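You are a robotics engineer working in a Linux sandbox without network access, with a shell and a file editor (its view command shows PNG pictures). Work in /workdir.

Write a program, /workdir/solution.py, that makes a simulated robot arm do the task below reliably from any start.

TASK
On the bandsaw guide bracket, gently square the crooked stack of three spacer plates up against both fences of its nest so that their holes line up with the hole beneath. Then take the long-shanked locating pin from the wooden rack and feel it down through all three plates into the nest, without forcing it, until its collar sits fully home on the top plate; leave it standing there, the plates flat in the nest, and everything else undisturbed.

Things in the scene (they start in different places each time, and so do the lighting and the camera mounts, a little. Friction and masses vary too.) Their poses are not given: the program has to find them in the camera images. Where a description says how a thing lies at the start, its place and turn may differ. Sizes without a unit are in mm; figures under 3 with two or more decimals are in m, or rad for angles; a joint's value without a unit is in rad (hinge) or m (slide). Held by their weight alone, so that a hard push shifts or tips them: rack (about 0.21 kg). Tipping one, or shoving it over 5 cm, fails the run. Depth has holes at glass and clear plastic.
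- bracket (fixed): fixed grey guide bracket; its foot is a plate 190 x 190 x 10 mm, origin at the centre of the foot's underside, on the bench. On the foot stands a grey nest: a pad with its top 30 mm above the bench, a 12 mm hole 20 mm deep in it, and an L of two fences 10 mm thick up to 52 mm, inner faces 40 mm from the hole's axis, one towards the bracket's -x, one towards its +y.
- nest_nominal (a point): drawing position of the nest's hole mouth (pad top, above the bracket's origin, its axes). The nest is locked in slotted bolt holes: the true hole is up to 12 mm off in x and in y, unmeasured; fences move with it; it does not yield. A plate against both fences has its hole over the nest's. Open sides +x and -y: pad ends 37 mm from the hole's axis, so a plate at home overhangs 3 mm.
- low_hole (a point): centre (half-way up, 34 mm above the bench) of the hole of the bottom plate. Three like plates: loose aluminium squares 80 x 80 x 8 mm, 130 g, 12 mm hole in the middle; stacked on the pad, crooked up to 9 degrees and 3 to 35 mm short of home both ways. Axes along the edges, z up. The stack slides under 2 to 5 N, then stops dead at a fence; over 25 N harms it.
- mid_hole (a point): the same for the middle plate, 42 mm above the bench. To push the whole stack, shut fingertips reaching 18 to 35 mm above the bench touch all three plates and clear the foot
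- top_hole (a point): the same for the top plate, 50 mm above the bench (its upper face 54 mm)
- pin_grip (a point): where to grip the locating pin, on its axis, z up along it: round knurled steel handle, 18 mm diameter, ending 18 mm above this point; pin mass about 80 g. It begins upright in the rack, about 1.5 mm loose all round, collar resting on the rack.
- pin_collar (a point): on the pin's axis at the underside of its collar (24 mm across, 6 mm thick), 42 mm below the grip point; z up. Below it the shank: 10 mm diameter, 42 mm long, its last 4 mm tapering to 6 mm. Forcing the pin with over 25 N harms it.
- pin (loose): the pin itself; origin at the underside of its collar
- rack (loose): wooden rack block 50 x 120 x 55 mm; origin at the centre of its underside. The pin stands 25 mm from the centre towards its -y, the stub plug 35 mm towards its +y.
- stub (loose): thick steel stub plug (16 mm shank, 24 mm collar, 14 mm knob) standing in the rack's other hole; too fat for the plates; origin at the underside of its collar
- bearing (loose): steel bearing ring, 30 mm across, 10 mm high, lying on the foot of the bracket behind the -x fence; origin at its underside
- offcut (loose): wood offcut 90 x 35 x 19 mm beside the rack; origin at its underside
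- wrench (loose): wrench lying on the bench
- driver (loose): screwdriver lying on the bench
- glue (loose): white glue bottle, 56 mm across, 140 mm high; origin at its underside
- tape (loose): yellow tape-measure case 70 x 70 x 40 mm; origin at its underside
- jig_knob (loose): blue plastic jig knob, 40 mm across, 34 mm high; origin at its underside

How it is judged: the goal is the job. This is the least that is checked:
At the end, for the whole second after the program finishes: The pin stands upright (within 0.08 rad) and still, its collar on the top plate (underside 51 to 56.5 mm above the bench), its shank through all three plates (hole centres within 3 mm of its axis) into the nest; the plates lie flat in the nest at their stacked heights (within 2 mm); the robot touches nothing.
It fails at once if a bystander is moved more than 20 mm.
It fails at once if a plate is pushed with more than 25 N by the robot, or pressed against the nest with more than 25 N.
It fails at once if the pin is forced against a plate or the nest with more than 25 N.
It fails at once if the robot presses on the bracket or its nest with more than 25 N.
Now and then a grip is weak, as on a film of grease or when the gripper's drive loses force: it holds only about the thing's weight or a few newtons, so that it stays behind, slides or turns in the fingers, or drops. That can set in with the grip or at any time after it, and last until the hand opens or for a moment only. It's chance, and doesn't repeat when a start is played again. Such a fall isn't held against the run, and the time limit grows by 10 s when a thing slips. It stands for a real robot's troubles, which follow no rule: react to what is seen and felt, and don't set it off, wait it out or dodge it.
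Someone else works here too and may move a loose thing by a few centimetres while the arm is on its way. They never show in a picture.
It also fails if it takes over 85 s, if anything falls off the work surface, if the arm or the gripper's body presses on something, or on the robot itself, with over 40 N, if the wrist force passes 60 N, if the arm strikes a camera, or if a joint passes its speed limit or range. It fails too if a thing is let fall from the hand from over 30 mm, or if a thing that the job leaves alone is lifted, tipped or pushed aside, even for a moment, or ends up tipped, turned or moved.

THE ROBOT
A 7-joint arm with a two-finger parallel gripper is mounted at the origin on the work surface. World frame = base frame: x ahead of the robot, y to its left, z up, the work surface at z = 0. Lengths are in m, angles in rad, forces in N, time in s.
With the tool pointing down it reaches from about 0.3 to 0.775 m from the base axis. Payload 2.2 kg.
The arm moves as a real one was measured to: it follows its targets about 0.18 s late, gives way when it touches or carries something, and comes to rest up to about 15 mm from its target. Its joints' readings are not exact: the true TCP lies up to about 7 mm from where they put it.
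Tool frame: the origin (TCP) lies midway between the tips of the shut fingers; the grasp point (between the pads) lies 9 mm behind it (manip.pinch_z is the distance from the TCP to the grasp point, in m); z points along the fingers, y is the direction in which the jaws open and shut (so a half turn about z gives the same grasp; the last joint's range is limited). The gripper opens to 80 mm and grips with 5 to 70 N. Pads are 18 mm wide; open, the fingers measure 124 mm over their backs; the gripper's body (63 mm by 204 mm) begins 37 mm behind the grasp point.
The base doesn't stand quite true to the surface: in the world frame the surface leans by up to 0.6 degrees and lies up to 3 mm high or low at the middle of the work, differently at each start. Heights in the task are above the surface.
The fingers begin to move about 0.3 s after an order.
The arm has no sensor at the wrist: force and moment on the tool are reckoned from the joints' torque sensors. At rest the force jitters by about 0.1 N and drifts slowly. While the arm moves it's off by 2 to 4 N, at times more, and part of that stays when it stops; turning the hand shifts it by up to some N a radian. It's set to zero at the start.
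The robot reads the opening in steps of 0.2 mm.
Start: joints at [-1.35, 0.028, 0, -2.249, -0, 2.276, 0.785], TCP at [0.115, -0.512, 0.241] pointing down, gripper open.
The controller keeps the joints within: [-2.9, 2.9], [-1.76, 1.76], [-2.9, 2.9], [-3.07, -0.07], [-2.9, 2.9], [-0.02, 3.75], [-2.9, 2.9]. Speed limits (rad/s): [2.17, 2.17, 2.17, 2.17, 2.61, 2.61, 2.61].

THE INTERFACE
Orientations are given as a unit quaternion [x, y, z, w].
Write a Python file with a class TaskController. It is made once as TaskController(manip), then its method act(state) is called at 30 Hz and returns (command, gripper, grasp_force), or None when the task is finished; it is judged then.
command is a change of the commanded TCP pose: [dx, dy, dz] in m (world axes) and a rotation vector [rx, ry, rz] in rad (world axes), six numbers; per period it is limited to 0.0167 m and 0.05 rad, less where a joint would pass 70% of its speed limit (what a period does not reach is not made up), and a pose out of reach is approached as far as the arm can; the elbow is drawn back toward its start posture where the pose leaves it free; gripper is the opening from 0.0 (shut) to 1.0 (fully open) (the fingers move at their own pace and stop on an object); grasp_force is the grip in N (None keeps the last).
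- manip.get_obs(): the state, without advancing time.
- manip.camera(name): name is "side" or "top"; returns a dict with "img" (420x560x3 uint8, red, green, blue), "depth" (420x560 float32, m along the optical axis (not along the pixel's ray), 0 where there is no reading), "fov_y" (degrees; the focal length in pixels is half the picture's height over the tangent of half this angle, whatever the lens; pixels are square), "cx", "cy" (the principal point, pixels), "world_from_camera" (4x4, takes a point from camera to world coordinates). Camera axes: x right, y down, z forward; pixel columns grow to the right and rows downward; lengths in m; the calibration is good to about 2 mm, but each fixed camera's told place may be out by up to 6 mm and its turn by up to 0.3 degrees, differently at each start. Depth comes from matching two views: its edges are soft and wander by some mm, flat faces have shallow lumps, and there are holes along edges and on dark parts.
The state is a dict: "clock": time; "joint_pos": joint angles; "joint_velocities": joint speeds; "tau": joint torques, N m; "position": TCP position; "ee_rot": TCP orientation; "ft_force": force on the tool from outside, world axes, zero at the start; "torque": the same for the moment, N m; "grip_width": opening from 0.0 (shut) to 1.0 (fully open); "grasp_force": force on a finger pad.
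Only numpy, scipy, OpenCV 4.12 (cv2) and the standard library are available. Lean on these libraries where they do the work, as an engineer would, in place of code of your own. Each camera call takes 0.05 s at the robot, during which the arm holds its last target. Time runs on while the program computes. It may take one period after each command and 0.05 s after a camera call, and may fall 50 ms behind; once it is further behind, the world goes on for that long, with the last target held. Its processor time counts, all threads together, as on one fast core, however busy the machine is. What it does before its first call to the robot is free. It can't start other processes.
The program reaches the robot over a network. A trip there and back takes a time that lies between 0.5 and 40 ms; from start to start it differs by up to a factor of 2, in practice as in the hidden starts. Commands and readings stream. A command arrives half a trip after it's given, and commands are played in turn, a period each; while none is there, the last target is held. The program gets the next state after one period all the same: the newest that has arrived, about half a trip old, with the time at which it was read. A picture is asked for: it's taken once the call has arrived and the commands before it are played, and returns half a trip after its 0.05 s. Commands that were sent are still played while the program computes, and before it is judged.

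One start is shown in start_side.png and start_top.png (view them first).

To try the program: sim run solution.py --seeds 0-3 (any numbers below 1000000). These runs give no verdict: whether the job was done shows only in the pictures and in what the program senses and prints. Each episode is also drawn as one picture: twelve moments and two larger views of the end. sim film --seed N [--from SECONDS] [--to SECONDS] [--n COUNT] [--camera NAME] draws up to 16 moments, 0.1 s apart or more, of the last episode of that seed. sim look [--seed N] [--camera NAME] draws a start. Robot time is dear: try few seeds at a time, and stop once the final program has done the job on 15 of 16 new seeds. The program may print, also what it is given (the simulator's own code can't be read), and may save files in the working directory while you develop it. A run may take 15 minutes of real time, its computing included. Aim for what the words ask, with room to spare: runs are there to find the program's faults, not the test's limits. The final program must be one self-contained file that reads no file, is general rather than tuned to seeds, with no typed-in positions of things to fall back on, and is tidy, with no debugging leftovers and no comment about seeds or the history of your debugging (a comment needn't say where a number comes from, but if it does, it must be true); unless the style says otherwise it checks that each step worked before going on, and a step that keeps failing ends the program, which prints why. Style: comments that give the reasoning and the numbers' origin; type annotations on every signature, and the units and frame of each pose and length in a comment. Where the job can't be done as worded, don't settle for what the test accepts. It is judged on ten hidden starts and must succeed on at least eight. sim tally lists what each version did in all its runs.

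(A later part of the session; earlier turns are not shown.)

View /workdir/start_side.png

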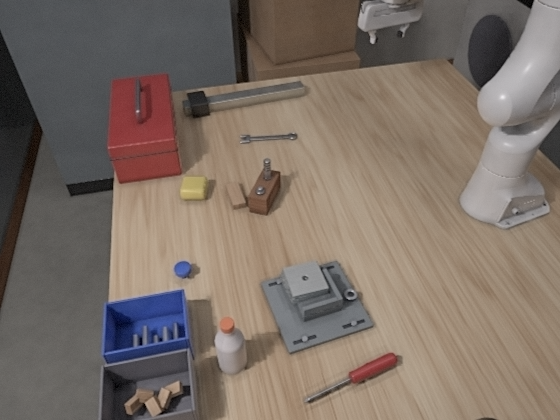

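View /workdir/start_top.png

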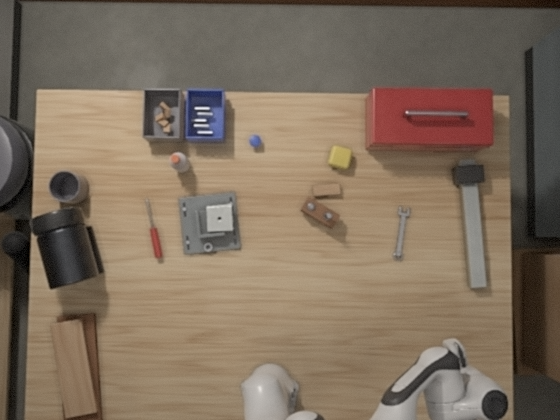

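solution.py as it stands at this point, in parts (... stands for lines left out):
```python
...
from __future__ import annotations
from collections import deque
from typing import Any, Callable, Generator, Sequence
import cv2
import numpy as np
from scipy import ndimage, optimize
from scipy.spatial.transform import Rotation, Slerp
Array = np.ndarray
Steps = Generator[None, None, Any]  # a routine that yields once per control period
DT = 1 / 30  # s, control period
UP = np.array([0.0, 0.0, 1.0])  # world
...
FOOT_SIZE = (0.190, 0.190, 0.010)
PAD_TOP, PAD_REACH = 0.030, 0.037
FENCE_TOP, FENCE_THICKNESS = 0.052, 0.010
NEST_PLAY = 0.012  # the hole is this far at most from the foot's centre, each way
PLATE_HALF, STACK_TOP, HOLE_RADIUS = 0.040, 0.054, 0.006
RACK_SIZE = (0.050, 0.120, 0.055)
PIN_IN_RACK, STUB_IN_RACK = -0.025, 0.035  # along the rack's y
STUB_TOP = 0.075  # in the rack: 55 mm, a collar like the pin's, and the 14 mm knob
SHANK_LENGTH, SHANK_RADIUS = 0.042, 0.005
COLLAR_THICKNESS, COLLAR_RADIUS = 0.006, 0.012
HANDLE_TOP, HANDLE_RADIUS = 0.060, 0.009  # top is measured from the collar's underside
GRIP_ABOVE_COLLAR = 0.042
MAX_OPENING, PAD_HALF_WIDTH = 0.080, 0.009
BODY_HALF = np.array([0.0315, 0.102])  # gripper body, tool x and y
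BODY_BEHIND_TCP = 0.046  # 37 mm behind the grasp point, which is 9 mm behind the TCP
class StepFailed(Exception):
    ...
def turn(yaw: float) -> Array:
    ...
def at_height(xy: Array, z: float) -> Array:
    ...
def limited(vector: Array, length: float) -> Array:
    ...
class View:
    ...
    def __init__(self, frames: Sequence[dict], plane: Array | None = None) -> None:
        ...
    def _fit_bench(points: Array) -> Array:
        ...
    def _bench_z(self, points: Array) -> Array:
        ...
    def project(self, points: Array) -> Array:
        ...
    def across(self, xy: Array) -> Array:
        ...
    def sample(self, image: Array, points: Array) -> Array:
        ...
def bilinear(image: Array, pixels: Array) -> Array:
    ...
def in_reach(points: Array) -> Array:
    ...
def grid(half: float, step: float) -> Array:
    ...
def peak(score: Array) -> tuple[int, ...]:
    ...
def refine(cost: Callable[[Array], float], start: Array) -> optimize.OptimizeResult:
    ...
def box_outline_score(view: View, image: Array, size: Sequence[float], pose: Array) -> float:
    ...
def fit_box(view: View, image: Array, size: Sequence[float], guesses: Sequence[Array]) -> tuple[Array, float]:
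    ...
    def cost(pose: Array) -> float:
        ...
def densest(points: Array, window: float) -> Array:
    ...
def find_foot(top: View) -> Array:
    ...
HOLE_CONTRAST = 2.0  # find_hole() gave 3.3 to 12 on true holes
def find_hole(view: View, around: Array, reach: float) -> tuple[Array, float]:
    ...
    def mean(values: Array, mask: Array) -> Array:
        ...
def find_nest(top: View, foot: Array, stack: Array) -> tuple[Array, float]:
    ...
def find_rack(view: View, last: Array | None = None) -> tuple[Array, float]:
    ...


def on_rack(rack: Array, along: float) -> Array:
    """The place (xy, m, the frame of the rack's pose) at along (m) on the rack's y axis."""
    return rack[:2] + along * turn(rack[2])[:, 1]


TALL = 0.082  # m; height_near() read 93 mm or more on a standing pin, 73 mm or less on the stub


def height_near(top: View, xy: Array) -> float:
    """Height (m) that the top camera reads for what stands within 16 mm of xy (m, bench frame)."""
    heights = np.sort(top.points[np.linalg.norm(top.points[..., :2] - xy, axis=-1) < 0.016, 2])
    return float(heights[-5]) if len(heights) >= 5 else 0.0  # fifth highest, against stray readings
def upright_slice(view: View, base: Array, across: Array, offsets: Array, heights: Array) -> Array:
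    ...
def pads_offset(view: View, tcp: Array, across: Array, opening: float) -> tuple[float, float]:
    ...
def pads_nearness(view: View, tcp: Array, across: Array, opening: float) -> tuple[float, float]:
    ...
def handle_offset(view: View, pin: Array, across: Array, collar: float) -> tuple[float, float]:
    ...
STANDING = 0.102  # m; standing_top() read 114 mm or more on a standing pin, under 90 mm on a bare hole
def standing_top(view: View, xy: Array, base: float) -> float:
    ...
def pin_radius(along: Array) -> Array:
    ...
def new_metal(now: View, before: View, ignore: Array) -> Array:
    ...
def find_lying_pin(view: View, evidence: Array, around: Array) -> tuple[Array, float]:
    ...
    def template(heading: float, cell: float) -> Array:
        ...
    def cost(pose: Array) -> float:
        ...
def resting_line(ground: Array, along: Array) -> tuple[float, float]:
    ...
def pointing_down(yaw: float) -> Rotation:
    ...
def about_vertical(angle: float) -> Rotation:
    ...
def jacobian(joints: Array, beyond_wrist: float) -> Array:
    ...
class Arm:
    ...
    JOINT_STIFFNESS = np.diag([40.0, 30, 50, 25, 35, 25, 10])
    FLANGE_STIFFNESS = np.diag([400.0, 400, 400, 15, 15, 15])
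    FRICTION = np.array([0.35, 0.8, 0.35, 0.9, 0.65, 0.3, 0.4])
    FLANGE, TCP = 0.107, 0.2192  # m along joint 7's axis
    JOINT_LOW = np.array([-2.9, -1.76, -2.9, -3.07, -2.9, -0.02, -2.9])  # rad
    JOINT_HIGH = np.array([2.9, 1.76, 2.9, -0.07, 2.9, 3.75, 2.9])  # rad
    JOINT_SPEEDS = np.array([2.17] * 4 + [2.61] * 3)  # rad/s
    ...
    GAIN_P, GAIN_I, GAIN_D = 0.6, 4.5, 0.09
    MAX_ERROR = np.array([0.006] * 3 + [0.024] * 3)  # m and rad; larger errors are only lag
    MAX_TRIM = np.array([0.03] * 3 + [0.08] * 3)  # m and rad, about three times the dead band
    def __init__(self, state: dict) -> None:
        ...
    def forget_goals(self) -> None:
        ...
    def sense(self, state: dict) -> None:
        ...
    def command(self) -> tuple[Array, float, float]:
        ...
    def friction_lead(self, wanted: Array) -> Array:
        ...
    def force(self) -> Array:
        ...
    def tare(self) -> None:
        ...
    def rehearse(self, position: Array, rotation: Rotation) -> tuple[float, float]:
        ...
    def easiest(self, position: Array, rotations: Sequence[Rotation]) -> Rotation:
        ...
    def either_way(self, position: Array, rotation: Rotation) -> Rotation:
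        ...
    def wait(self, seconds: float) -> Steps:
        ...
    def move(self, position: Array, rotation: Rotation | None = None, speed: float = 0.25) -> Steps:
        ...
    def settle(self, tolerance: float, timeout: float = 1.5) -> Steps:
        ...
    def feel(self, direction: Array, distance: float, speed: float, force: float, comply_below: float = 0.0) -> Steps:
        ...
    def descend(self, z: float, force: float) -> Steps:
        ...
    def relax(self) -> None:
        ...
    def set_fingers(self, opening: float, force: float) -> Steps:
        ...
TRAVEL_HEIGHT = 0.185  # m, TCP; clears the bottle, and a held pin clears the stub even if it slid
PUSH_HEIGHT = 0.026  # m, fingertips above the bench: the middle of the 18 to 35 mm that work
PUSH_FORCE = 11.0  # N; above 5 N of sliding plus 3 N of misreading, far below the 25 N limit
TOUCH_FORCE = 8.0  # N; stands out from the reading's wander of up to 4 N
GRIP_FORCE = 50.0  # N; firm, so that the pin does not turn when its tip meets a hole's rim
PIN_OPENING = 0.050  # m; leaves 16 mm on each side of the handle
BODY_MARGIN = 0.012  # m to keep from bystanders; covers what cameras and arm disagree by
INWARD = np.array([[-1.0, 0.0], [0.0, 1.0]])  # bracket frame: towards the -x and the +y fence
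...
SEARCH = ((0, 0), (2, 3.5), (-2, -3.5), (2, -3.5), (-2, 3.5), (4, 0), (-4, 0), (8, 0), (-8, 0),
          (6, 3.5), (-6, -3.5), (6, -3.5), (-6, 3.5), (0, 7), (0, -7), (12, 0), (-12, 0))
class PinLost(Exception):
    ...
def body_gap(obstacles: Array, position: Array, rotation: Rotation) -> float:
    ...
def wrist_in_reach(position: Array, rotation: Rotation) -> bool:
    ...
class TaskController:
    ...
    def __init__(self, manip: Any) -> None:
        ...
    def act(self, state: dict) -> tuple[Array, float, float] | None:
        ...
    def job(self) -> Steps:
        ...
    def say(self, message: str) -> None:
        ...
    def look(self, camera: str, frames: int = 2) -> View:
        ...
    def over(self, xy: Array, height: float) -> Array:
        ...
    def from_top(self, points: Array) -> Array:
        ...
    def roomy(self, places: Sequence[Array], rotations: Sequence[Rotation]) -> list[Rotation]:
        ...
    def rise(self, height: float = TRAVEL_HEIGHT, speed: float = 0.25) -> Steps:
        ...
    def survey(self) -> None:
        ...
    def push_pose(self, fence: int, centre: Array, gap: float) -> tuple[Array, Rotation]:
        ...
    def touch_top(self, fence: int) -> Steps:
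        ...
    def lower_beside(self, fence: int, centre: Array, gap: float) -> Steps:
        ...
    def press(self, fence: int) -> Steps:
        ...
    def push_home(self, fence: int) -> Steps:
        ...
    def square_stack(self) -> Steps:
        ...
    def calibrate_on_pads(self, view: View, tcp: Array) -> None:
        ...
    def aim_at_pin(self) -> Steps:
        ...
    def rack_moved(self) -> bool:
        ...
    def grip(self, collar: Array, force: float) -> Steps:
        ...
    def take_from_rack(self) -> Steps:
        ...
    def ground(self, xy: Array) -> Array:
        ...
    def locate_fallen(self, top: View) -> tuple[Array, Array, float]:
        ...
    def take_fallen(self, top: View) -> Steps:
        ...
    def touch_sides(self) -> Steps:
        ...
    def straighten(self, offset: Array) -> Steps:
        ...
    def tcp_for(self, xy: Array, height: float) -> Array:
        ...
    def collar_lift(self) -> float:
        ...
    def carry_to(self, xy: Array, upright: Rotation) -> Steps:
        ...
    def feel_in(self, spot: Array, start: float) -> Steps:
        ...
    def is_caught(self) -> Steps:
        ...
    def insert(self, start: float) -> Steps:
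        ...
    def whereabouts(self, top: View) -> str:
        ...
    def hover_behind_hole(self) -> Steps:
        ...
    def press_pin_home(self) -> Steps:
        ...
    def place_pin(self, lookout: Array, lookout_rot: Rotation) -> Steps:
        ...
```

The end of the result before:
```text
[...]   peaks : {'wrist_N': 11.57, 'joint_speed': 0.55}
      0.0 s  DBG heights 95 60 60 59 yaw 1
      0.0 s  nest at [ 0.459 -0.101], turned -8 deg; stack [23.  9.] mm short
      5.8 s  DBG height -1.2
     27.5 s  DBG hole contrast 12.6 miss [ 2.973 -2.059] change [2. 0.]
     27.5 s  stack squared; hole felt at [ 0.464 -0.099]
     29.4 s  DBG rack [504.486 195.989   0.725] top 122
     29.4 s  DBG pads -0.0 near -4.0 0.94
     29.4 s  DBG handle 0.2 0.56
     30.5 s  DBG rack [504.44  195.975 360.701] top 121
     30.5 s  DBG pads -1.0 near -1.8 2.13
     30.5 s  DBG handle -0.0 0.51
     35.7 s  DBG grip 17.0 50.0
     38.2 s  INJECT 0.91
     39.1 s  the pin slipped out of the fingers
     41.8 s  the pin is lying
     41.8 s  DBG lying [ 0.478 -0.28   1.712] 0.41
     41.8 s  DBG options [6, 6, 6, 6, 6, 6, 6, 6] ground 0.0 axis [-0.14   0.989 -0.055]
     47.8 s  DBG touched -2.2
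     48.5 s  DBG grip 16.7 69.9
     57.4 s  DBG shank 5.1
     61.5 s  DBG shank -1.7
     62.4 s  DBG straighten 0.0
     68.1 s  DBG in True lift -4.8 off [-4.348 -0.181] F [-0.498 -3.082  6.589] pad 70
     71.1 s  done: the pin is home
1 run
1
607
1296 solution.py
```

```bash
cd /workdir; sed -i 's/^TALL = 0.082  # m; height_near() read 93 mm or more on a standing pin, 73 mm or less on the stub/TALL = 0.078  # m; height_near() read 90 mm or more on a standing pin, about 55 mm on bare plates/' p2_vision.py; cat p1_head.py p2_vision.py p3_arm.py p4_task.py | grep -v DBG > solution.py; wc -l p?_*.py; sed -n 1,440p solution.py
```

```bash
cd /workdir; sed -n 440,690p solution.py; awk 'length>120{print FILENAME": "FNR}' solution.py
```

```text
   75 p1_head.py
  382 p2_vision.py
  233 p3_arm.py
  162 p3_try.py
  626 p4_task.py
 1478 total
"""Square three spacer plates in their nest, then seat the locating pin through them.

Method
  1. Find the bracket, the stack and the rack in the two fixed cameras.
  2. Press the stack towards each fence in turn with the shut fingers until it moves no more.
     Where the fingers stop gives the hole's place in the arm's own readings, which the
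     cameras cannot do to the 3 mm that the pin's taper catches.
  3. Line the open fingers up with the pin in the side picture, and grip it a quarter turn
     on, so that the camera centres it one way and the jaws the other.
  4. Lower it under a force limit, trying around the spot if it lands on the plate, until the
     collar seats. Let go and check.
If the pin gets away, it is looked for and taken again, from the rack or from where it lies.

Units are m, rad, N and s throughout, unless a comment says otherwise. Frames:
  world    the arm's base frame, as the joint readings give it.
  bench    world x and y as one camera tells them, and height above the bench plane as that
           same camera sees it. This takes out the camera's own error in height and lean.
  bracket  the bracket's axes; fences towards -x and +y.
  tool     origin at the TCP, z along the fingers, y along the jaws' travel.
"""

from __future__ import annotations

from collections import deque
from typing import Any, Callable, Generator, Sequence

import cv2
import numpy as np
from scipy import ndimage, optimize
from scipy.spatial.transform import Rotation, Slerp

Array = np.ndarray
Steps = Generator[None, None, Any]  # a routine that yields once per control period

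DT = 1 / 30  # s, control period
UP = np.array([0.0, 0.0, 1.0])  # world

# Sizes from the task's description, m. Heights are above the bench.
FOOT_SIZE = (0.190, 0.190, 0.010)
PAD_TOP, PAD_REACH = 0.030, 0.037
FENCE_TOP, FENCE_THICKNESS = 0.052, 0.010
NEST_PLAY = 0.012  # the hole is this far at most from the foot's centre, each way
PLATE_HALF, STACK_TOP, HOLE_RADIUS = 0.040, 0.054, 0.006
RACK_SIZE = (0.050, 0.120, 0.055)
PIN_IN_RACK, STUB_IN_RACK = -0.025, 0.035  # along the rack's y
STUB_TOP = 0.075  # in the rack: 55 mm, a collar like the pin's, and the 14 mm knob
SHANK_LENGTH, SHANK_RADIUS = 0.042, 0.005
COLLAR_THICKNESS, COLLAR_RADIUS = 0.006, 0.012
HANDLE_TOP, HANDLE_RADIUS = 0.060, 0.009  # top is measured from the collar's underside
GRIP_ABOVE_COLLAR = 0.042
MAX_OPENING, PAD_HALF_WIDTH = 0.080, 0.009
BODY_HALF = np.array([0.0315, 0.102])  # gripper body, tool x and y
BODY_BEHIND_TCP = 0.046  # 37 mm behind the grasp point, which is 9 mm behind the TCP


class StepFailed(Exception):
    """A step did not work and retrying did not help; the message says why."""


def turn(yaw: float) -> Array:
    """2x2 rotation by yaw (rad); its columns are the turned frame's x and y axes."""
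    return np.array([[np.cos(yaw), -np.sin(yaw)], [np.sin(yaw), np.cos(yaw)]])


def at_height(xy: Array, z: float) -> Array:
    """Append the height z (m) to one or many xy points (m, any frame)."""
    xy = np.asarray(xy, float)
    return np.concatenate([xy, np.full(xy.shape[:-1] + (1,), z)], axis=-1)


def limited(vector: Array, length: float) -> Array:
    """The vector, shortened to the given length (same unit) if it is longer."""
    return vector * min(1.0, length / max(float(np.linalg.norm(vector)), 1e-12))


# ------------------------------------------------------------------------------ perception


class View:
    """A few frames of one camera, averaged, with its geometry in the bench frame."""

    def __init__(self, frames: Sequence[dict], plane: Array | None = None) -> None:
        """plane: bench as world z = a x + b y + c (m); fitted to the depth if not given."""
        first = frames[0]
        rows, cols = first["depth"].shape
        self.focal = rows / 2 / np.tan(np.radians(first["fov_y"]) / 2)  # px
        self.principal = np.array([first["cx"], first["cy"]])  # px
        self.axes = first["world_from_camera"][:3, :3]
        self.origin = first["world_from_camera"][:3, 3]  # m, world

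        depths = np.array([frame["depth"] for frame in frames])
        count = (depths > 0).sum(axis=0)
        depth = np.where(count > 0, depths.sum(axis=0) / np.maximum(count, 1), np.nan)
        v, u = np.mgrid[:rows, :cols]
        rays = np.dstack([(u - first["cx"]) / self.focal, (v - first["cy"]) / self.focal, np.ones_like(depth)])
        self.points = (rays * depth[..., None]) @ self.axes.T + self.origin
        self.plane = self._fit_bench(self.points) if plane is None else plane
        self.points[..., 2] -= self._bench_z(self.points)  # m, bench frame; NaN without depth

        # Two maps from 0 to 1, both relative to the bench's own colour so that lighting cancels:
        # grey (less saturated than the bench: metal) and brown (redder in hue: the rack).
        rgb = np.mean([frame["img"] for frame in frames], axis=0, dtype=np.float32)
        self.brightness = rgb.sum(axis=2) + 1
        self.tint = rgb[..., 0] - rgb[..., 2]
        warmth = self.tint / self.brightness
        redness = (rgb[..., 0] - rgb[..., 1]) / self.brightness
        bench = in_reach(self.points) & (np.abs(self.points[..., 2]) < 0.005)
        wood_warmth, wood_redness = np.median(warmth[bench]), np.median(redness[bench])
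        self.grey = np.clip(1 - np.abs(warmth) / wood_warmth, 0, 1)
        self.brown = np.clip((redness - warmth * wood_redness / wood_warmth) / 0.03, 0, 1)

    @staticmethod
    def _fit_bench(points: Array) -> Array:
        """Plane (a, b, c) through the world points (m) that lie near z = 0 within reach."""
        near = points[::4, ::4].reshape(-1, 3)
        near = near[in_reach(near) & (np.abs(near[:, 2]) < 0.03)]
        design = at_height(near[:, :2], 1.0)
        keep = np.ones(len(near), bool)
        for tolerance in (0.015, 0.010, 0.007, 0.007):  # m, down to the size of the depth's lumps
            plane = np.linalg.lstsq(design[keep], near[keep, 2], rcond=None)[0]
            keep = np.abs(design @ plane - near[:, 2]) < tolerance
        return plane

    def _bench_z(self, points: Array) -> Array:
        """World z (m) of the bench under the given points (m, world x and y)."""
        return points[..., :2] @ self.plane[:2] + self.plane[2]

    def project(self, points: Array) -> Array:
        """Pixels (column, row) of points (m, bench frame)."""
        local = (points + self._bench_z(points)[..., None] * UP - self.origin) @ self.axes
        return local[..., :2] / local[..., 2:] * self.focal + self.principal

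    def across(self, xy: Array) -> Array:
        """Horizontal unit vector (bench frame) square to the line of sight to xy (m)."""
        sight = self.origin[:2] - xy
        return np.array([-sight[1], sight[0]]) / np.linalg.norm(sight)

    def sample(self, image: Array, points: Array) -> Array:
        """The image's values where points (m, bench frame) appear."""
        return bilinear(image, self.project(points))


def bilinear(image: Array, pixels: Array) -> Array:
    """The image's values at fractional pixels (column, row)."""
    return ndimage.map_coordinates(image, [pixels[..., 1], pixels[..., 0]], order=1, mode="nearest")


def in_reach(points: Array) -> Array:
    """Which points (m, world or bench) lie ahead of the robot within its downward reach."""
    radius = np.hypot(points[..., 0], points[..., 1])
    return (points[..., 0] > 0.2) & (radius > 0.27) & (radius < 0.79)


def grid(half: float, step: float) -> Array:
    """Square grid of xy offsets (m), indexed [ix, iy], out to +-half."""
    count = round(half / step)
    ticks = np.arange(-count, count + 1) * step
    return np.stack(np.meshgrid(ticks, ticks, indexing="ij"), axis=-1)


def peak(score: Array) -> tuple[int, ...]:
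    """Index of the largest value."""
    return np.unravel_index(np.argmax(score), score.shape)


def refine(cost: Callable[[Array], float], start: Array) -> optimize.OptimizeResult:
    """Minimise cost over a planar pose (x, y in m; yaw in rad) that is already close."""
    simplex = start + np.vstack([np.zeros(3), np.diag([0.005, 0.005, 0.06])])
    return optimize.minimize(cost, start, method="Nelder-Mead",
                             options={"initial_simplex": simplex, "xatol": 2e-4, "fatol": 1e-3})


def box_outline_score(view: View, image: Array, size: Sequence[float], pose: Array) -> float:
    """Mean step in the image from outside to inside the outline of a box on the bench.

    size is in m; pose is x, y (m, bench frame) and yaw (rad). A perfect match scores 1.
    """
    corners = np.array([[-1, -1], [-1, 1], [1, 1], [1, -1]]) * np.array(size[:2]) / 2 @ turn(pose[2]).T + pose[:2]
    pixels = view.project(np.vstack([at_height(corners, 0.0), at_height(corners, size[2])]))
    hull = pixels[cv2.convexHull(pixels.astype(np.float32), returnPoints=False)[:, 0]]
    sides = np.roll(hull, -1, axis=0) - hull
    lengths = np.linalg.norm(sides, axis=1)
    inward = np.column_stack([-sides[:, 1], sides[:, 0]]) / np.maximum(lengths, 1e-6)[:, None]
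    edge = hull[:, None] + np.linspace(0.04, 0.96, 16)[:, None] * sides[:, None]
    across = np.array([0.7, 1.5, 2.5])[:, None, None, None] * inward[:, None]  # px
    step = bilinear(image, edge + across) - bilinear(image, edge - across)
    return float(np.average(step.mean(axis=(0, 2)), weights=lengths))


def fit_box(view: View, image: Array, size: Sequence[float], guesses: Sequence[Array]) -> tuple[Array, float]:
    """Refine the best of the guessed poses (x, y in m, bench frame; yaw); return it and its score."""
    def cost(pose: Array) -> float:
        return -box_outline_score(view, image, size, pose)

    fit = refine(cost, min(guesses, key=cost))
    return fit.x, -fit.fun


def densest(points: Array, window: float) -> Array:
    """Centre (xy, m) of the square window (m) that holds the most of the points (m, bench)."""
    cell = 0.004  # m, about one pixel of the top camera
    low = points[:, :2].min(axis=0) - window
    bins = [np.arange(a, b + window, cell) for a, b in zip(low, points[:, :2].max(axis=0))]
    counts = np.histogram2d(points[:, 0], points[:, 1], bins)[0]
    smooth = ndimage.gaussian_filter(ndimage.uniform_filter(counts, round(window / cell) | 1), 2)
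    return low + (np.array(peak(smooth)) + 0.5) * cell


def find_foot(top: View) -> Array:
    """Pose of the bracket's foot (x, y in m, bench frame; yaw only up to a quarter turn)."""
    height = top.points[..., 2]
    metal = top.points[(top.grey > 0.6) & in_reach(top.points) & (height > -0.01) & (height < 0.07)]
    if len(metal) < 1000:  # the foot alone covers some 3000 pixels
        raise StepFailed("the bracket is not in the top picture")
    centre = densest(metal, FOOT_SIZE[0])
    guesses = [np.append(centre + shift, yaw) for shift in grid(0.008, 0.008).reshape(-1, 2)
               for yaw in np.radians(np.arange(-45, 45, 5))]
    pose, score = fit_box(top, top.grey, FOOT_SIZE, guesses)
    if score < 0.25:  # blurred colour holds a true match to 0.4 to 0.65
        raise StepFailed(f"the bracket's outline matches poorly ({score:.2f})")
    return pose


HOLE_CONTRAST = 2.0  # find_hole() gave 3.3 to 12 on true holes


def find_hole(view: View, around: Array, reach: float) -> tuple[Array, float]:
    """The top plate's hole (xy, m, bench frame) within reach (m) of around, and its contrast.

    The hole is a small spot, dark or glinting, in the middle of an evenly bright patch.
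    """
    cell, margin = 0.001, 0.026  # m; the patch is kept well inside the 80 mm plate
    spots = around + grid(reach + margin, cell)
    image = view.sample(view.brightness, at_height(spots, STACK_TOP))
    radius = np.linalg.norm(grid(margin, cell), axis=-1)
    disc, ring = radius <= HOLE_RADIUS, (radius > 0.011) & (radius <= margin)

    def mean(values: Array, mask: Array) -> Array:
        return cv2.filter2D(values, -1, (mask / mask.sum()).astype(np.float32))

    level = mean(image, ring)
    ring_spread = np.sqrt(np.maximum(mean(image**2, ring) - level**2, 0))
    disc_spread = mean(np.abs(image - level), disc)
    inner = (slice(round(margin / cell), -round(margin / cell)),) * 2
    score = (disc_spread / (ring_spread + 0.03 * level))[inner]
    best = peak(score)
    return spots[inner][best], float(score[best])


def find_nest(top: View, foot: Array, stack: Array) -> tuple[Array, float]:
    """The nest's hole (xy, m, bench frame) and the bracket's full yaw (rad).

    Matches the heights of pad and fences, leaving out the stack (centre xy, m, bench frame),
    for each of the four ways that the square foot may be turned.
    """
    cell, half = 0.002, 0.066  # m
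    height = np.nan_to_num(top.points[..., 2], nan=PAD_TOP)
    x, y = np.moveaxis(grid(half, cell), -1, 0)
    back = PLATE_HALF + FENCE_THICKNESS
    pad = (x > -back) & (x < PAD_REACH) & (y > -PAD_REACH) & (y < back)
    fences = pad & ((x < -PLATE_HALF) | (y > PLATE_HALF))
    model = np.select([fences, pad], [FENCE_TOP, PAD_TOP], FOOT_SIZE[2])
    shifts = grid(NEST_PLAY + 0.002, cell).reshape(-1, 2)
    fits = []
    for yaw in foot[2] + np.array([0, 1, -1, 2]) * np.pi / 2:
        for shift in shifts:
            hole = foot[:2] + turn(yaw) @ shift
            short = (stack - hole) @ turn(yaw)  # bracket frame
            if short[0] < -0.004 or short[1] > 0.004:  # the stack would be inside a fence
                continue
            covered = np.maximum(np.abs(x - short[0]), np.abs(y - short[1])) < PLATE_HALF
            expected = cv2.GaussianBlur(np.where(covered, STACK_TOP, model), (0, 0), 0.004 / cell)
            seen = top.sample(height, at_height(hole + np.dstack([x, y])[::2, ::2] @ turn(yaw).T, 0.04))
            fits.append((np.std(seen - expected[::2, ::2]), hole, yaw))
    if not fits:
        raise StepFailed("the stack does not lie in the nest")
    return min(fits, key=lambda fit: fit[0])[1:]


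def find_rack(view: View, last: Array | None = None) -> tuple[Array, float]:
    """Pose of the rack (x, y in m, bench frame; yaw in rad) and its score.

    Given its last pose, looks within 0.16 m of that and keeps the sense of the yaw. Otherwise
    looks everywhere within reach, and the yaw may be a half turn out.
    """
    level = np.abs(view.points[..., 2] - RACK_SIZE[2]) < 0.010
    points = view.points[level & (view.brown > 0.1) & (view.grey < 0.3) & in_reach(view.points)]
    if last is not None:
        points = points[np.linalg.norm(points[:, :2] - last[:2], axis=1) < 0.16]
    if len(points) < 60:  # its top covers 350 pixels or more
        raise StepFailed("the rack is not in the picture")
    points = points[np.linalg.norm(points[:, :2] - densest(points, 0.08), axis=1) < 0.08, :2]
    centre, (first, second), degrees = cv2.minAreaRect(points.astype(np.float32))
    yaw = np.radians(degrees + (90 if first > second else 0))
    if last is not None and np.cos(yaw - last[2]) < 0:
        yaw += np.pi
    guesses = [np.append(np.array(centre) + shift, yaw + twist)
               for shift in grid(0.012, 0.006).reshape(-1, 2) for twist in (-0.12, 0.0, 0.12)]
    return fit_box(view, view.brown, RACK_SIZE, guesses)


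def on_rack(rack: Array, along: float) -> Array:
    """The place (xy, m, the frame of the rack's pose) at along (m) on the rack's y axis."""
    return rack[:2] + along * turn(rack[2])[:, 1]


TALL = 0.078  # m; height_near() read 90 mm or more on a standing pin, about 55 mm on bare plates


def height_near(top: View, xy: Array) -> float:
    """Height (m) that the top camera reads for what stands within 16 mm of xy (m, bench frame)."""
    heights = np.sort(top.points[np.linalg.norm(top.points[..., :2] - xy, axis=-1) < 0.016, 2])
    return float(heights[-5]) if len(heights) >= 5 else 0.0  # fifth highest, against stray readings


def upright_slice(view: View, base: Array, across: Array, offsets: Array, heights: Array) -> Array:
    """Log brightness [height, offset] in an upright plane through base (xy, m, bench frame).

    across is the plane's horizontal unit vector; offsets along it and heights are in m.
    """
    line = base + offsets[:, None] * across
    return np.log(view.sample(view.brightness, np.array([at_height(line, height) for height in heights])))


def pads_offset(view: View, tcp: Array, across: Array, opening: float) -> tuple[float, float]:
    """How far (m) along across the open pads' midpoint appears from tcp (m, bench), and contrast.

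    The jaws must lie along across, square to the line of sight. The pads are black, so each
    inner face shows as a step down in brightness, half the opening (m) from the midpoint.
    """
    offsets = np.arange(-0.016, 0.016, 0.0002)
    heights = tcp[2] + np.arange(0.0, 0.011, 0.002)  # the middle of the pads
    steps = []
    for side in (-1, 1):
        gap, pad = (upright_slice(view, tcp[:2], across, offsets + side * (opening / 2 + depth), heights)
                    for depth in (-0.002, 0.002))
        steps.append((gap - pad).mean(axis=0))
    contrast = np.minimum(*steps)
    best = np.argmax(contrast + np.mean(steps, axis=0))
    return float(offsets[best]), float(contrast[best])


def pads_nearness(view: View, tcp: Array, across: Array, opening: float) -> tuple[float, float]:
    """How much nearer (m) the camera the open pads appear than tcp (m, bench), and contrast.

    tcp must be right in height and along across. Seen from above at a slant, the pads' lower
    ends then appear the lower the nearer they are.
    """
    drops = np.arange(-0.008, 0.026, 0.00025)  # m below the TCP
    middles = np.array([-1, 1]) * (opening / 2 + 0.0035)  # the pads are some 7 mm thick
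    below, above = (upright_slice(view, tcp[:2], across, middles, tcp[2] - drops + step) for step in (-0.0025, 0.0025))
    contrast = (below - above).min(axis=1)
    best = np.argmax(contrast + (below - above).mean(axis=1))
    sight = view.origin - tcp
    # The end that shows is 5.7 mm in front of the TCP: the mean over eight logged grips.
    return float(drops[best] * np.linalg.norm(sight[:2]) / sight[2] - 0.0057), float(contrast[best])


def handle_offset(view: View, pin: Array, across: Array, collar: float) -> tuple[float, float]:
    """How far (m) along across the upright pin's handle appears from pin (xy, m, bench), and contrast.

    collar is the height (m) of the collar's underside. Looks for two edges a handle apart.
    """
    offsets = np.arange(-0.006, 0.006, 0.0002)
    heights = collar + np.arange(0.024, HANDLE_TOP, 0.002)  # higher than the collar's rim appears
    edges = []
    for side in (-1, 1):
        outer, inner = (upright_slice(view, pin, across, offsets + side * (HANDLE_RADIUS + depth), heights)
                        for depth in (0.0015, -0.0025))
        # Smoothing along the pin evens out the knurl; the background may be lighter or darker.
        edges.append(np.abs(ndimage.uniform_filter1d(outer - inner, 5, axis=0)).mean(axis=0))
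    contrast = np.minimum(*edges)
    best = np.argmax(contrast + np.mean(edges, axis=0))
    return float(offsets[best]), float(contrast[best])


STANDING = 0.102  # m; standing_top() read 114 mm or more on a standing pin, under 90 mm on a bare hole


def standing_top(view: View, xy: Array, base: float) -> float:
    """Height (m) up to which something stands on the spot xy (m, bench frame), from base (m) up.

    Climbs the upright line through xy until the side camera sees past it. The outline is
    used, since the depth of a thing as thin as the pin is blurred into its background.
    """
    heights = np.arange(base + 0.024, base + 0.115, 0.001)
    across = view.across(xy)
    lines = np.array([[at_height(xy + offset * across, h) for h in heights] for offset in (-0.004, 0.0, 0.004)])
    seen = view.sample(np.nan_to_num(view.points[..., 2], nan=np.inf).clip(max=0.2), lines).max(axis=0)
    past = seen < (heights + base) / 2 - 0.012
    return float(heights[np.argmax(past)] if past.any() else heights[-1])


def pin_radius(along: Array) -> Array:
    """The pin's radius (m) at distances along its axis (m, from the collar's underside); 0 beyond."""
    ends = (-SHANK_LENGTH, 0.0, COLLAR_THICKNESS, HANDLE_TOP)
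    return np.select([along < end for end in ends], [0.0, SHANK_RADIUS, COLLAR_RADIUS, HANDLE_RADIUS], 0.0)


def new_metal(now: View, before: View, ignore: Array) -> Array:
    """Map (0 to 1) of where steel has appeared between two views from the same camera.

    On wood it takes away most of the warm tint, which shadows do far less. On the grey bracket
    it shows as a change of brightness together with a gain in height. Whatever appears within
    the hull of the points ignore (m, bench frame) is left out.
    """
    on_wood = np.clip((before.tint - now.tint) / np.maximum(before.tint, 20) / 0.75, 0, 1)
    risen = ndimage.gaussian_filter(np.nan_to_num(now.points[..., 2] - before.points[..., 2]), 1.5)
    changed = ndimage.gaussian_filter(np.abs(np.log(now.brightness / before.brightness)), 0.7)
    on_metal = np.clip(changed / 0.2, 0, 1) * np.clip(risen / 0.006, 0, 1) * (risen < 0.022)
    evidence = np.where(before.grey > 0.6, on_metal, on_wood).astype(np.float32)
    return cv2.fillConvexPoly(evidence, cv2.convexHull(now.project(ignore).round().astype(np.int32)), 0.0)


def find_lying_pin(view: View, evidence: Array, around: Array) -> tuple[Array, float]:
    """The lying pin within 0.45 m of around (xy, m, bench frame), from the top camera's new_metal().

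    Returns its collar's x, y (m, bench frame) and the heading of its handle (rad), and a score.
    """
    def template(heading: float, cell: float) -> Array:
        """Weights that average over the pin's outline and subtract the band around it."""
        local = grid(0.072, cell) @ turn(heading)
        inside = np.abs(local[..., 1]) < pin_radius(local[..., 0])
        band = ndimage.binary_dilation(inside, iterations=round(0.010 / cell)) & ~inside
        return (inside / inside.sum() - band / band.sum()).astype(np.float32)

    spots = around + grid(0.45, 0.003)
    image = view.sample(evidence, at_height(spots, COLLAR_RADIUS)) * in_reach(spots)
    headings = np.radians(np.arange(0, 360, 10))
    scores = np.array([cv2.filter2D(image, -1, template(heading, 0.003)) for heading in headings])
    turned, *cell = peak(scores)

    weights, local = template(0.0, 0.001), grid(0.072, 0.001)
    local, weights = local[weights != 0], weights[weights != 0]

    def cost(pose: Array) -> float:
        return -float(view.sample(evidence, at_height(pose[:2] + local @ turn(pose[2]).T, COLLAR_RADIUS)) @ weights)

    # The coarse match hardly tells handle from shank, so refine it both ways round.
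    collar, heading = spots[tuple(cell)], headings[turned]
```

```text
    collar, heading = spots[tuple(cell)], headings[turned]
    reversed_collar = collar + (HANDLE_TOP - SHANK_LENGTH) * turn(heading)[:, 0]
    fit = min(refine(cost, np.append(collar, heading)), refine(cost, np.append(reversed_collar, heading + np.pi)),
              key=lambda result: result.fun)
    return fit.x, -fit.fun


def resting_line(ground: Array, along: Array) -> tuple[float, float]:
    """Height (m) at the collar, and slope, of a lying pin's axis.

    ground holds the heights (m) under the places along its axis (m, from the collar). The pin
    rests with its centre of mass, 21 mm up the handle by its sizes, as low as the ground lets it.
    """
    fit = optimize.linprog([1.0, 0.021], A_ub=-np.column_stack([np.ones_like(along), along]),
                           b_ub=-(ground + pin_radius(along)), bounds=(None, None))
    return fit.x[0], fit.x[1]


# ---------------------------------------------------------------------------------- motion


def pointing_down(yaw: float) -> Rotation:
    """Tool orientation (world) with the fingers straight down and tool x at yaw (rad)."""
    return Rotation.from_euler("xz", [np.pi, yaw])


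def about_vertical(angle: float) -> Rotation:
    """A turn by angle (rad) about the world's z."""
    return Rotation.from_euler("z", angle)


def jacobian(joints: Array, beyond_wrist: float) -> Array:
    """6x7 Jacobian (world; m and rad) of the point beyond_wrist (m) along joint 7's axis."""
    # The Franka arm's modified Denavit-Hartenberg rows: a (m), d (m), alpha (quarter turns).
    rows = ((0, 0.333, 0), (0, 0, -1), (0, 0.316, 1), (0.0825, 0, 1), (-0.0825, 0.384, -1), (0, 0, 1), (0.088, 0, 1))
    twists = Rotation.from_euler("XZ", [(row[2] * np.pi / 2, angle) for row, angle in zip(rows, joints)])
    frame, origin, axes, origins = np.eye(3), np.zeros(3), [], []
    for (a, d, _), twist in zip(rows, twists.as_matrix()):
        origin = origin + a * frame[:, 0]
        frame = frame @ twist
        origin = origin + d * frame[:, 2]
        axes.append(frame[:, 2])
        origins.append(origin)
    point = origin + beyond_wrist * frame[:, 2]
    return np.vstack([np.cross(axes, point - np.array(origins)).T, np.transpose(axes)])


class Arm:
    """Makes the TCP follow a goal pose (world), and offers moves in free space and by touch.

    Joint friction leaves the bare arm up to 10 mm and 2 degrees off its target. So the target
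    is led by as much as the friction takes, and a PID loop on the measured pose removes the
    rest. Along a direction in which the arm is feeling for contact the loop is off, so that
    the arm stays as soft as it was built.
    """

    # An impedance model that reproduces logged free motion to about 2 mm: joint and flange
    # stiffness (N m/rad, N/m), and joint friction (N m), set a little low so as not to overdo it.
    JOINT_STIFFNESS = np.diag([40.0, 30, 50, 25, 35, 25, 10])
    FLANGE_STIFFNESS = np.diag([400.0, 400, 400, 15, 15, 15])
    FRICTION = np.array([0.35, 0.8, 0.35, 0.9, 0.65, 0.3, 0.4])
    FLANGE, TCP = 0.107, 0.2192  # m along joint 7's axis
    JOINT_LOW = np.array([-2.9, -1.76, -2.9, -3.07, -2.9, -0.02, -2.9])  # rad
    JOINT_HIGH = np.array([2.9, 1.76, 2.9, -0.07, 2.9, 3.75, 2.9])  # rad
    JOINT_SPEEDS = np.array([2.17] * 4 + [2.61] * 3)  # rad/s
    # Loop gains (1, 1/s, s), tuned on that model for quick settling without ringing.
    GAIN_P, GAIN_I, GAIN_D = 0.6, 4.5, 0.09
    MAX_ERROR = np.array([0.006] * 3 + [0.024] * 3)  # m and rad; larger errors are only lag
    MAX_TRIM = np.array([0.03] * 3 + [0.08] * 3)  # m and rad, about three times the dead band

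    def __init__(self, state: dict) -> None:
        self.forces: deque[Array] = deque(maxlen=20)  # N, world
        self.track: deque[Array] = deque(maxlen=8)  # m, world
        self.sense(state)
        self.goal, self.goal_rot = self.position.copy(), self.rotation  # m, world
        self.sent, self.sent_rot = self.position.copy(), self.rotation  # the robot's own target
        self.forget_goals()
        self.trim = np.zeros(6)  # the loop's integral: m and rad, world
        self.smooth_error = np.zeros(6)  # m and rad, world
        self.joint_sense = np.zeros(7)  # -1 to 1: which way each joint was last asked to go
        self.soft_axis = np.zeros(3)  # unit vector (world) while feeling, else zero
        self.force_zero = np.zeros(3)  # N, world
        self.opening, self.grip_force = MAX_OPENING, 40.0  # m, N

    def forget_goals(self) -> None:
        """Start the 0.4 s memory of goals afresh."""
        self.past_goals = deque([(self.goal.copy(), self.goal_rot)] * 13, maxlen=13)

    def sense(self, state: dict) -> None:
        """Take in one period's readings."""
        self.clock = float(state["clock"])
        self.joints = np.array(state["joint_pos"])
        self.position = np.array(state["position"])  # m, world
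        self.rotation = Rotation.from_quat(state["ee_rot"])
        self.width = float(state["grip_width"]) * MAX_OPENING  # m
        self.forces.append(np.array(state["ft_force"]))
        self.track.append(self.position)

    def command(self) -> tuple[Array, float, float]:
        """This period's order to the robot."""
        last, last_rot = self.past_goals[-1]
        advance = np.append(self.goal - last, (self.goal_rot * last_rot.inv()).as_rotvec())
        self.past_goals.append((self.goal.copy(), self.goal_rot))
        # The arm follows late and smoothly: it is due at the mean goal of 0.1 to 0.4 s ago.
        due = np.mean([goal for goal, _ in self.past_goals][:-3], axis=0)
        error = np.append(due - self.position, (self.past_goals[5][1] * self.rotation.inv()).as_rotvec())
        error[:3] -= self.soft_axis * (self.soft_axis @ error[:3])
        error = np.clip(error, -self.MAX_ERROR, self.MAX_ERROR)
        self.trim = np.clip(self.trim + self.GAIN_I * DT * error, -self.MAX_TRIM, self.MAX_TRIM)
        self.smooth_error += 0.5 * (error - self.smooth_error)
        lead = self.trim + self.GAIN_P * error + self.GAIN_D * (error - self.smooth_error) / DT
        lead += self.friction_lead(advance + error * DT)
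        # Stay inside the interface's limits per period, so that `sent` remains its true target.
        step = limited(self.goal + lead[:3] - self.sent, 0.016)
        twist = limited((Rotation.from_rotvec(lead[3:]) * self.goal_rot * self.sent_rot.inv()).as_rotvec(), 0.048)
        self.sent = self.sent + step
        self.sent_rot = Rotation.from_rotvec(twist) * self.sent_rot
        return np.append(step, twist), self.opening / MAX_OPENING, self.grip_force

    def friction_lead(self, wanted: Array) -> Array:
        """Offset of the target that overcomes joint friction for a wanted step (m and rad, world)."""
        at_tcp, at_flange = jacobian(self.joints, self.TCP), jacobian(self.joints, self.FLANGE)
        # A joint's sense turns over within 4 mrad of travel, so that noise does not flip it.
        self.joint_sense = np.clip(self.joint_sense + np.linalg.pinv(at_tcp) @ wanted / 0.002, -1, 1)
        stiffness = self.JOINT_STIFFNESS + at_flange.T @ self.FLANGE_STIFFNESS @ at_flange
        return at_tcp @ np.linalg.solve(stiffness, self.FRICTION * self.joint_sense)

    @property
    def force(self) -> Array:
        """Contact force on the tool (N, world), averaged over 0.1 s."""
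        return np.mean(list(self.forces)[-3:], axis=0) - self.force_zero

    def tare(self) -> None:
        """Zero the force on its mean over the last 0.7 s, which must have been free of contact."""
        self.force_zero = np.mean(self.forces, axis=0)

    def rehearse(self, position: Array, rotation: Rotation) -> tuple[float, float]:
        """Least time (s) of a straight move to a pose (m, world), and its room (rad) to joint limits."""
        way = np.append(position - self.goal, (rotation * self.goal_rot.inv()).as_rotvec())
        count = 2 + int(np.linalg.norm(way[:3]) / 0.04 + np.linalg.norm(way[3:]) / 0.12)
        path = [self.joints]
        for _ in range(count):
            path.append(path[-1] + np.linalg.pinv(jacobian(path[-1], self.TCP)) @ way / count)
        # A move peaks at 1.5 times its mean rate. The robot cuts commands short at 70 % of a
        # joint's speed limit and at 1.5 rad/s of tool turn; plan for 55 % and 1.35 rad/s.
        joint_time = np.max(np.abs(np.diff(path, axis=0)) * count / (0.55 * self.JOINT_SPEEDS))
        seconds = 1.5 * max(joint_time, np.linalg.norm(way[3:]) / 1.35)
        room = np.minimum(path - self.JOINT_LOW, self.JOINT_HIGH - path)
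        return float(seconds), float(room[count // 2:].min())  # it may start near a limit

    def easiest(self, position: Array, rotations: Sequence[Rotation]) -> Rotation:
        """The orientation that is quickest to reach at position (m, world) well inside joint limits."""
        plans = [self.rehearse(position, rotation) for rotation in rotations]
        best = max(range(len(plans)), key=lambda i: (min(plans[i][1], 0.3), -plans[i][0]))
        if plans[best][1] < 0.08:
            raise StepFailed(f"the hand cannot be turned as needed at {position.round(3)}")
        return rotations[best]

    def either_way(self, position: Array, rotation: Rotation) -> Rotation:
        """The easier of an orientation and its half turn about the fingers, which grips alike."""
        return self.easiest(position, [rotation, rotation * Rotation.from_euler("z", np.pi)])

    def wait(self, seconds: float) -> Steps:
        """Hold the goal."""
        for _ in range(round(seconds / DT)):
            yield

    def move(self, position: Array, rotation: Rotation | None = None, speed: float = 0.25) -> Steps:
        """Move the goal smoothly to a pose (m, world) at a mean speed (m/s)."""
        start, start_rot = self.goal.copy(), self.goal_rot
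        rotation = start_rot if rotation is None else rotation
        twist = (rotation * start_rot.inv()).as_rotvec()
        distance = np.linalg.norm(position - start)
        # The last term holds the acceleration under 1.5 m/s^2.
        seconds = max(distance / speed, self.rehearse(position, rotation)[0], 2 * np.sqrt(distance))
        for share in np.linspace(0, 1, int(seconds / DT) + 2)[1:]:
            eased = share * share * (3 - 2 * share)
            self.goal = start + eased * (position - start)
            self.goal_rot = Rotation.from_rotvec(eased * twist) * start_rot
            yield

    def settle(self, tolerance: float, timeout: float = 1.5) -> Steps:
        """Wait until the TCP has stayed within tolerance (m) of the goal for 0.1 s."""
        calm = 0
        for _ in range(round(timeout / DT)):
            # An angle counts by how far it would move the tip of a held pin, 0.075 m away.
            tilt = np.linalg.norm((self.goal_rot * self.rotation.inv()).as_rotvec()[:2])
            calm = calm + 1 if max(np.linalg.norm(self.goal - self.position), 0.075 * tilt) < tolerance else 0
            if calm >= 3:
                return
            yield
        if np.linalg.norm(self.goal - self.position) > 0.01:
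            raise StepFailed(f"the arm does not reach {self.goal.round(3)}")

    def feel(self, direction: Array, distance: float, speed: float, force: float, comply_below: float = 0.0) -> Steps:
        """Advance along direction (world) until held up by force (N); False if distance (m) ran out.

        The goal's speed (m/s) tapers as the force builds, which keeps the overshoot small in
        spite of the lag. Below the height comply_below (m, world) the goal also gives way to
        sideways forces. The arm is left pressing: follow with relax().
        """
        self.soft_axis = axis = direction / np.linalg.norm(direction)
        start = self.position
        for _ in range(round((distance / speed + 4.0) / DT)):
            comply = self.position[2] < comply_below
            against = -self.force @ axis
            sideways = self.force + against * axis
            # Sideways force counts too, or a slanting contact could build up unnoticed.
            load = np.hypot(max(against, 0.0), 0.0 if comply else np.linalg.norm(sideways))
            stalled = (self.track[-1] - self.track[0]) @ axis < 0.0004  # under 2 mm/s
            if (load > force - 1.5 and stalled) or load > force + 3.0:
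                return True
            if (self.position - start) @ axis > distance:
                return False
            self.goal = self.goal + axis * speed * DT * np.clip((force - load) / 4.0, -0.5, 1.0)
            if comply:  # 2 mm/s per N, beyond the 2.5 N that the reading wanders by
                self.goal += limited(0.002 * (sideways - limited(sideways, 2.5)), 0.01) * DT
            yield
        return True

    def descend(self, z: float, force: float) -> Steps:
        """Go straight down to z (m, world); stop and return False on meeting force (N) on the way."""
        self.tare()
        # The last 4 mm are left to the lag.
        blocked = yield from self.feel(-UP, self.position[2] - z - 0.004, 0.035, force)
        self.relax()
        self.goal[2] = self.position[2] + 0.002 if blocked else z
        yield from self.settle(0.002)
        if not blocked:
            self.tare()
        return not blocked

    def relax(self) -> None:
        """Stop pressing: put the goal, along the soft axis, where the TCP is."""
        axis, self.soft_axis = self.soft_axis, np.zeros(3)
        self.goal = self.goal + axis * (axis @ (self.position - self.goal))
        self.trim[:3] -= axis * (axis @ self.trim[:3])
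        self.forget_goals()

    def set_fingers(self, opening: float, force: float) -> Steps:
        """Order an opening (m) and grip force (N), and wait for the fingers to stop."""
        self.opening, self.grip_force = opening, force
        yield from self.wait(0.4)  # they start 0.3 s after the order
        for _ in range(15):
            before = self.width
            yield from self.wait(0.1)
            if abs(self.width - before) < 0.0005:
                return


# ------------------------------------------------------------------------------------ task
solution.py: 1240
```

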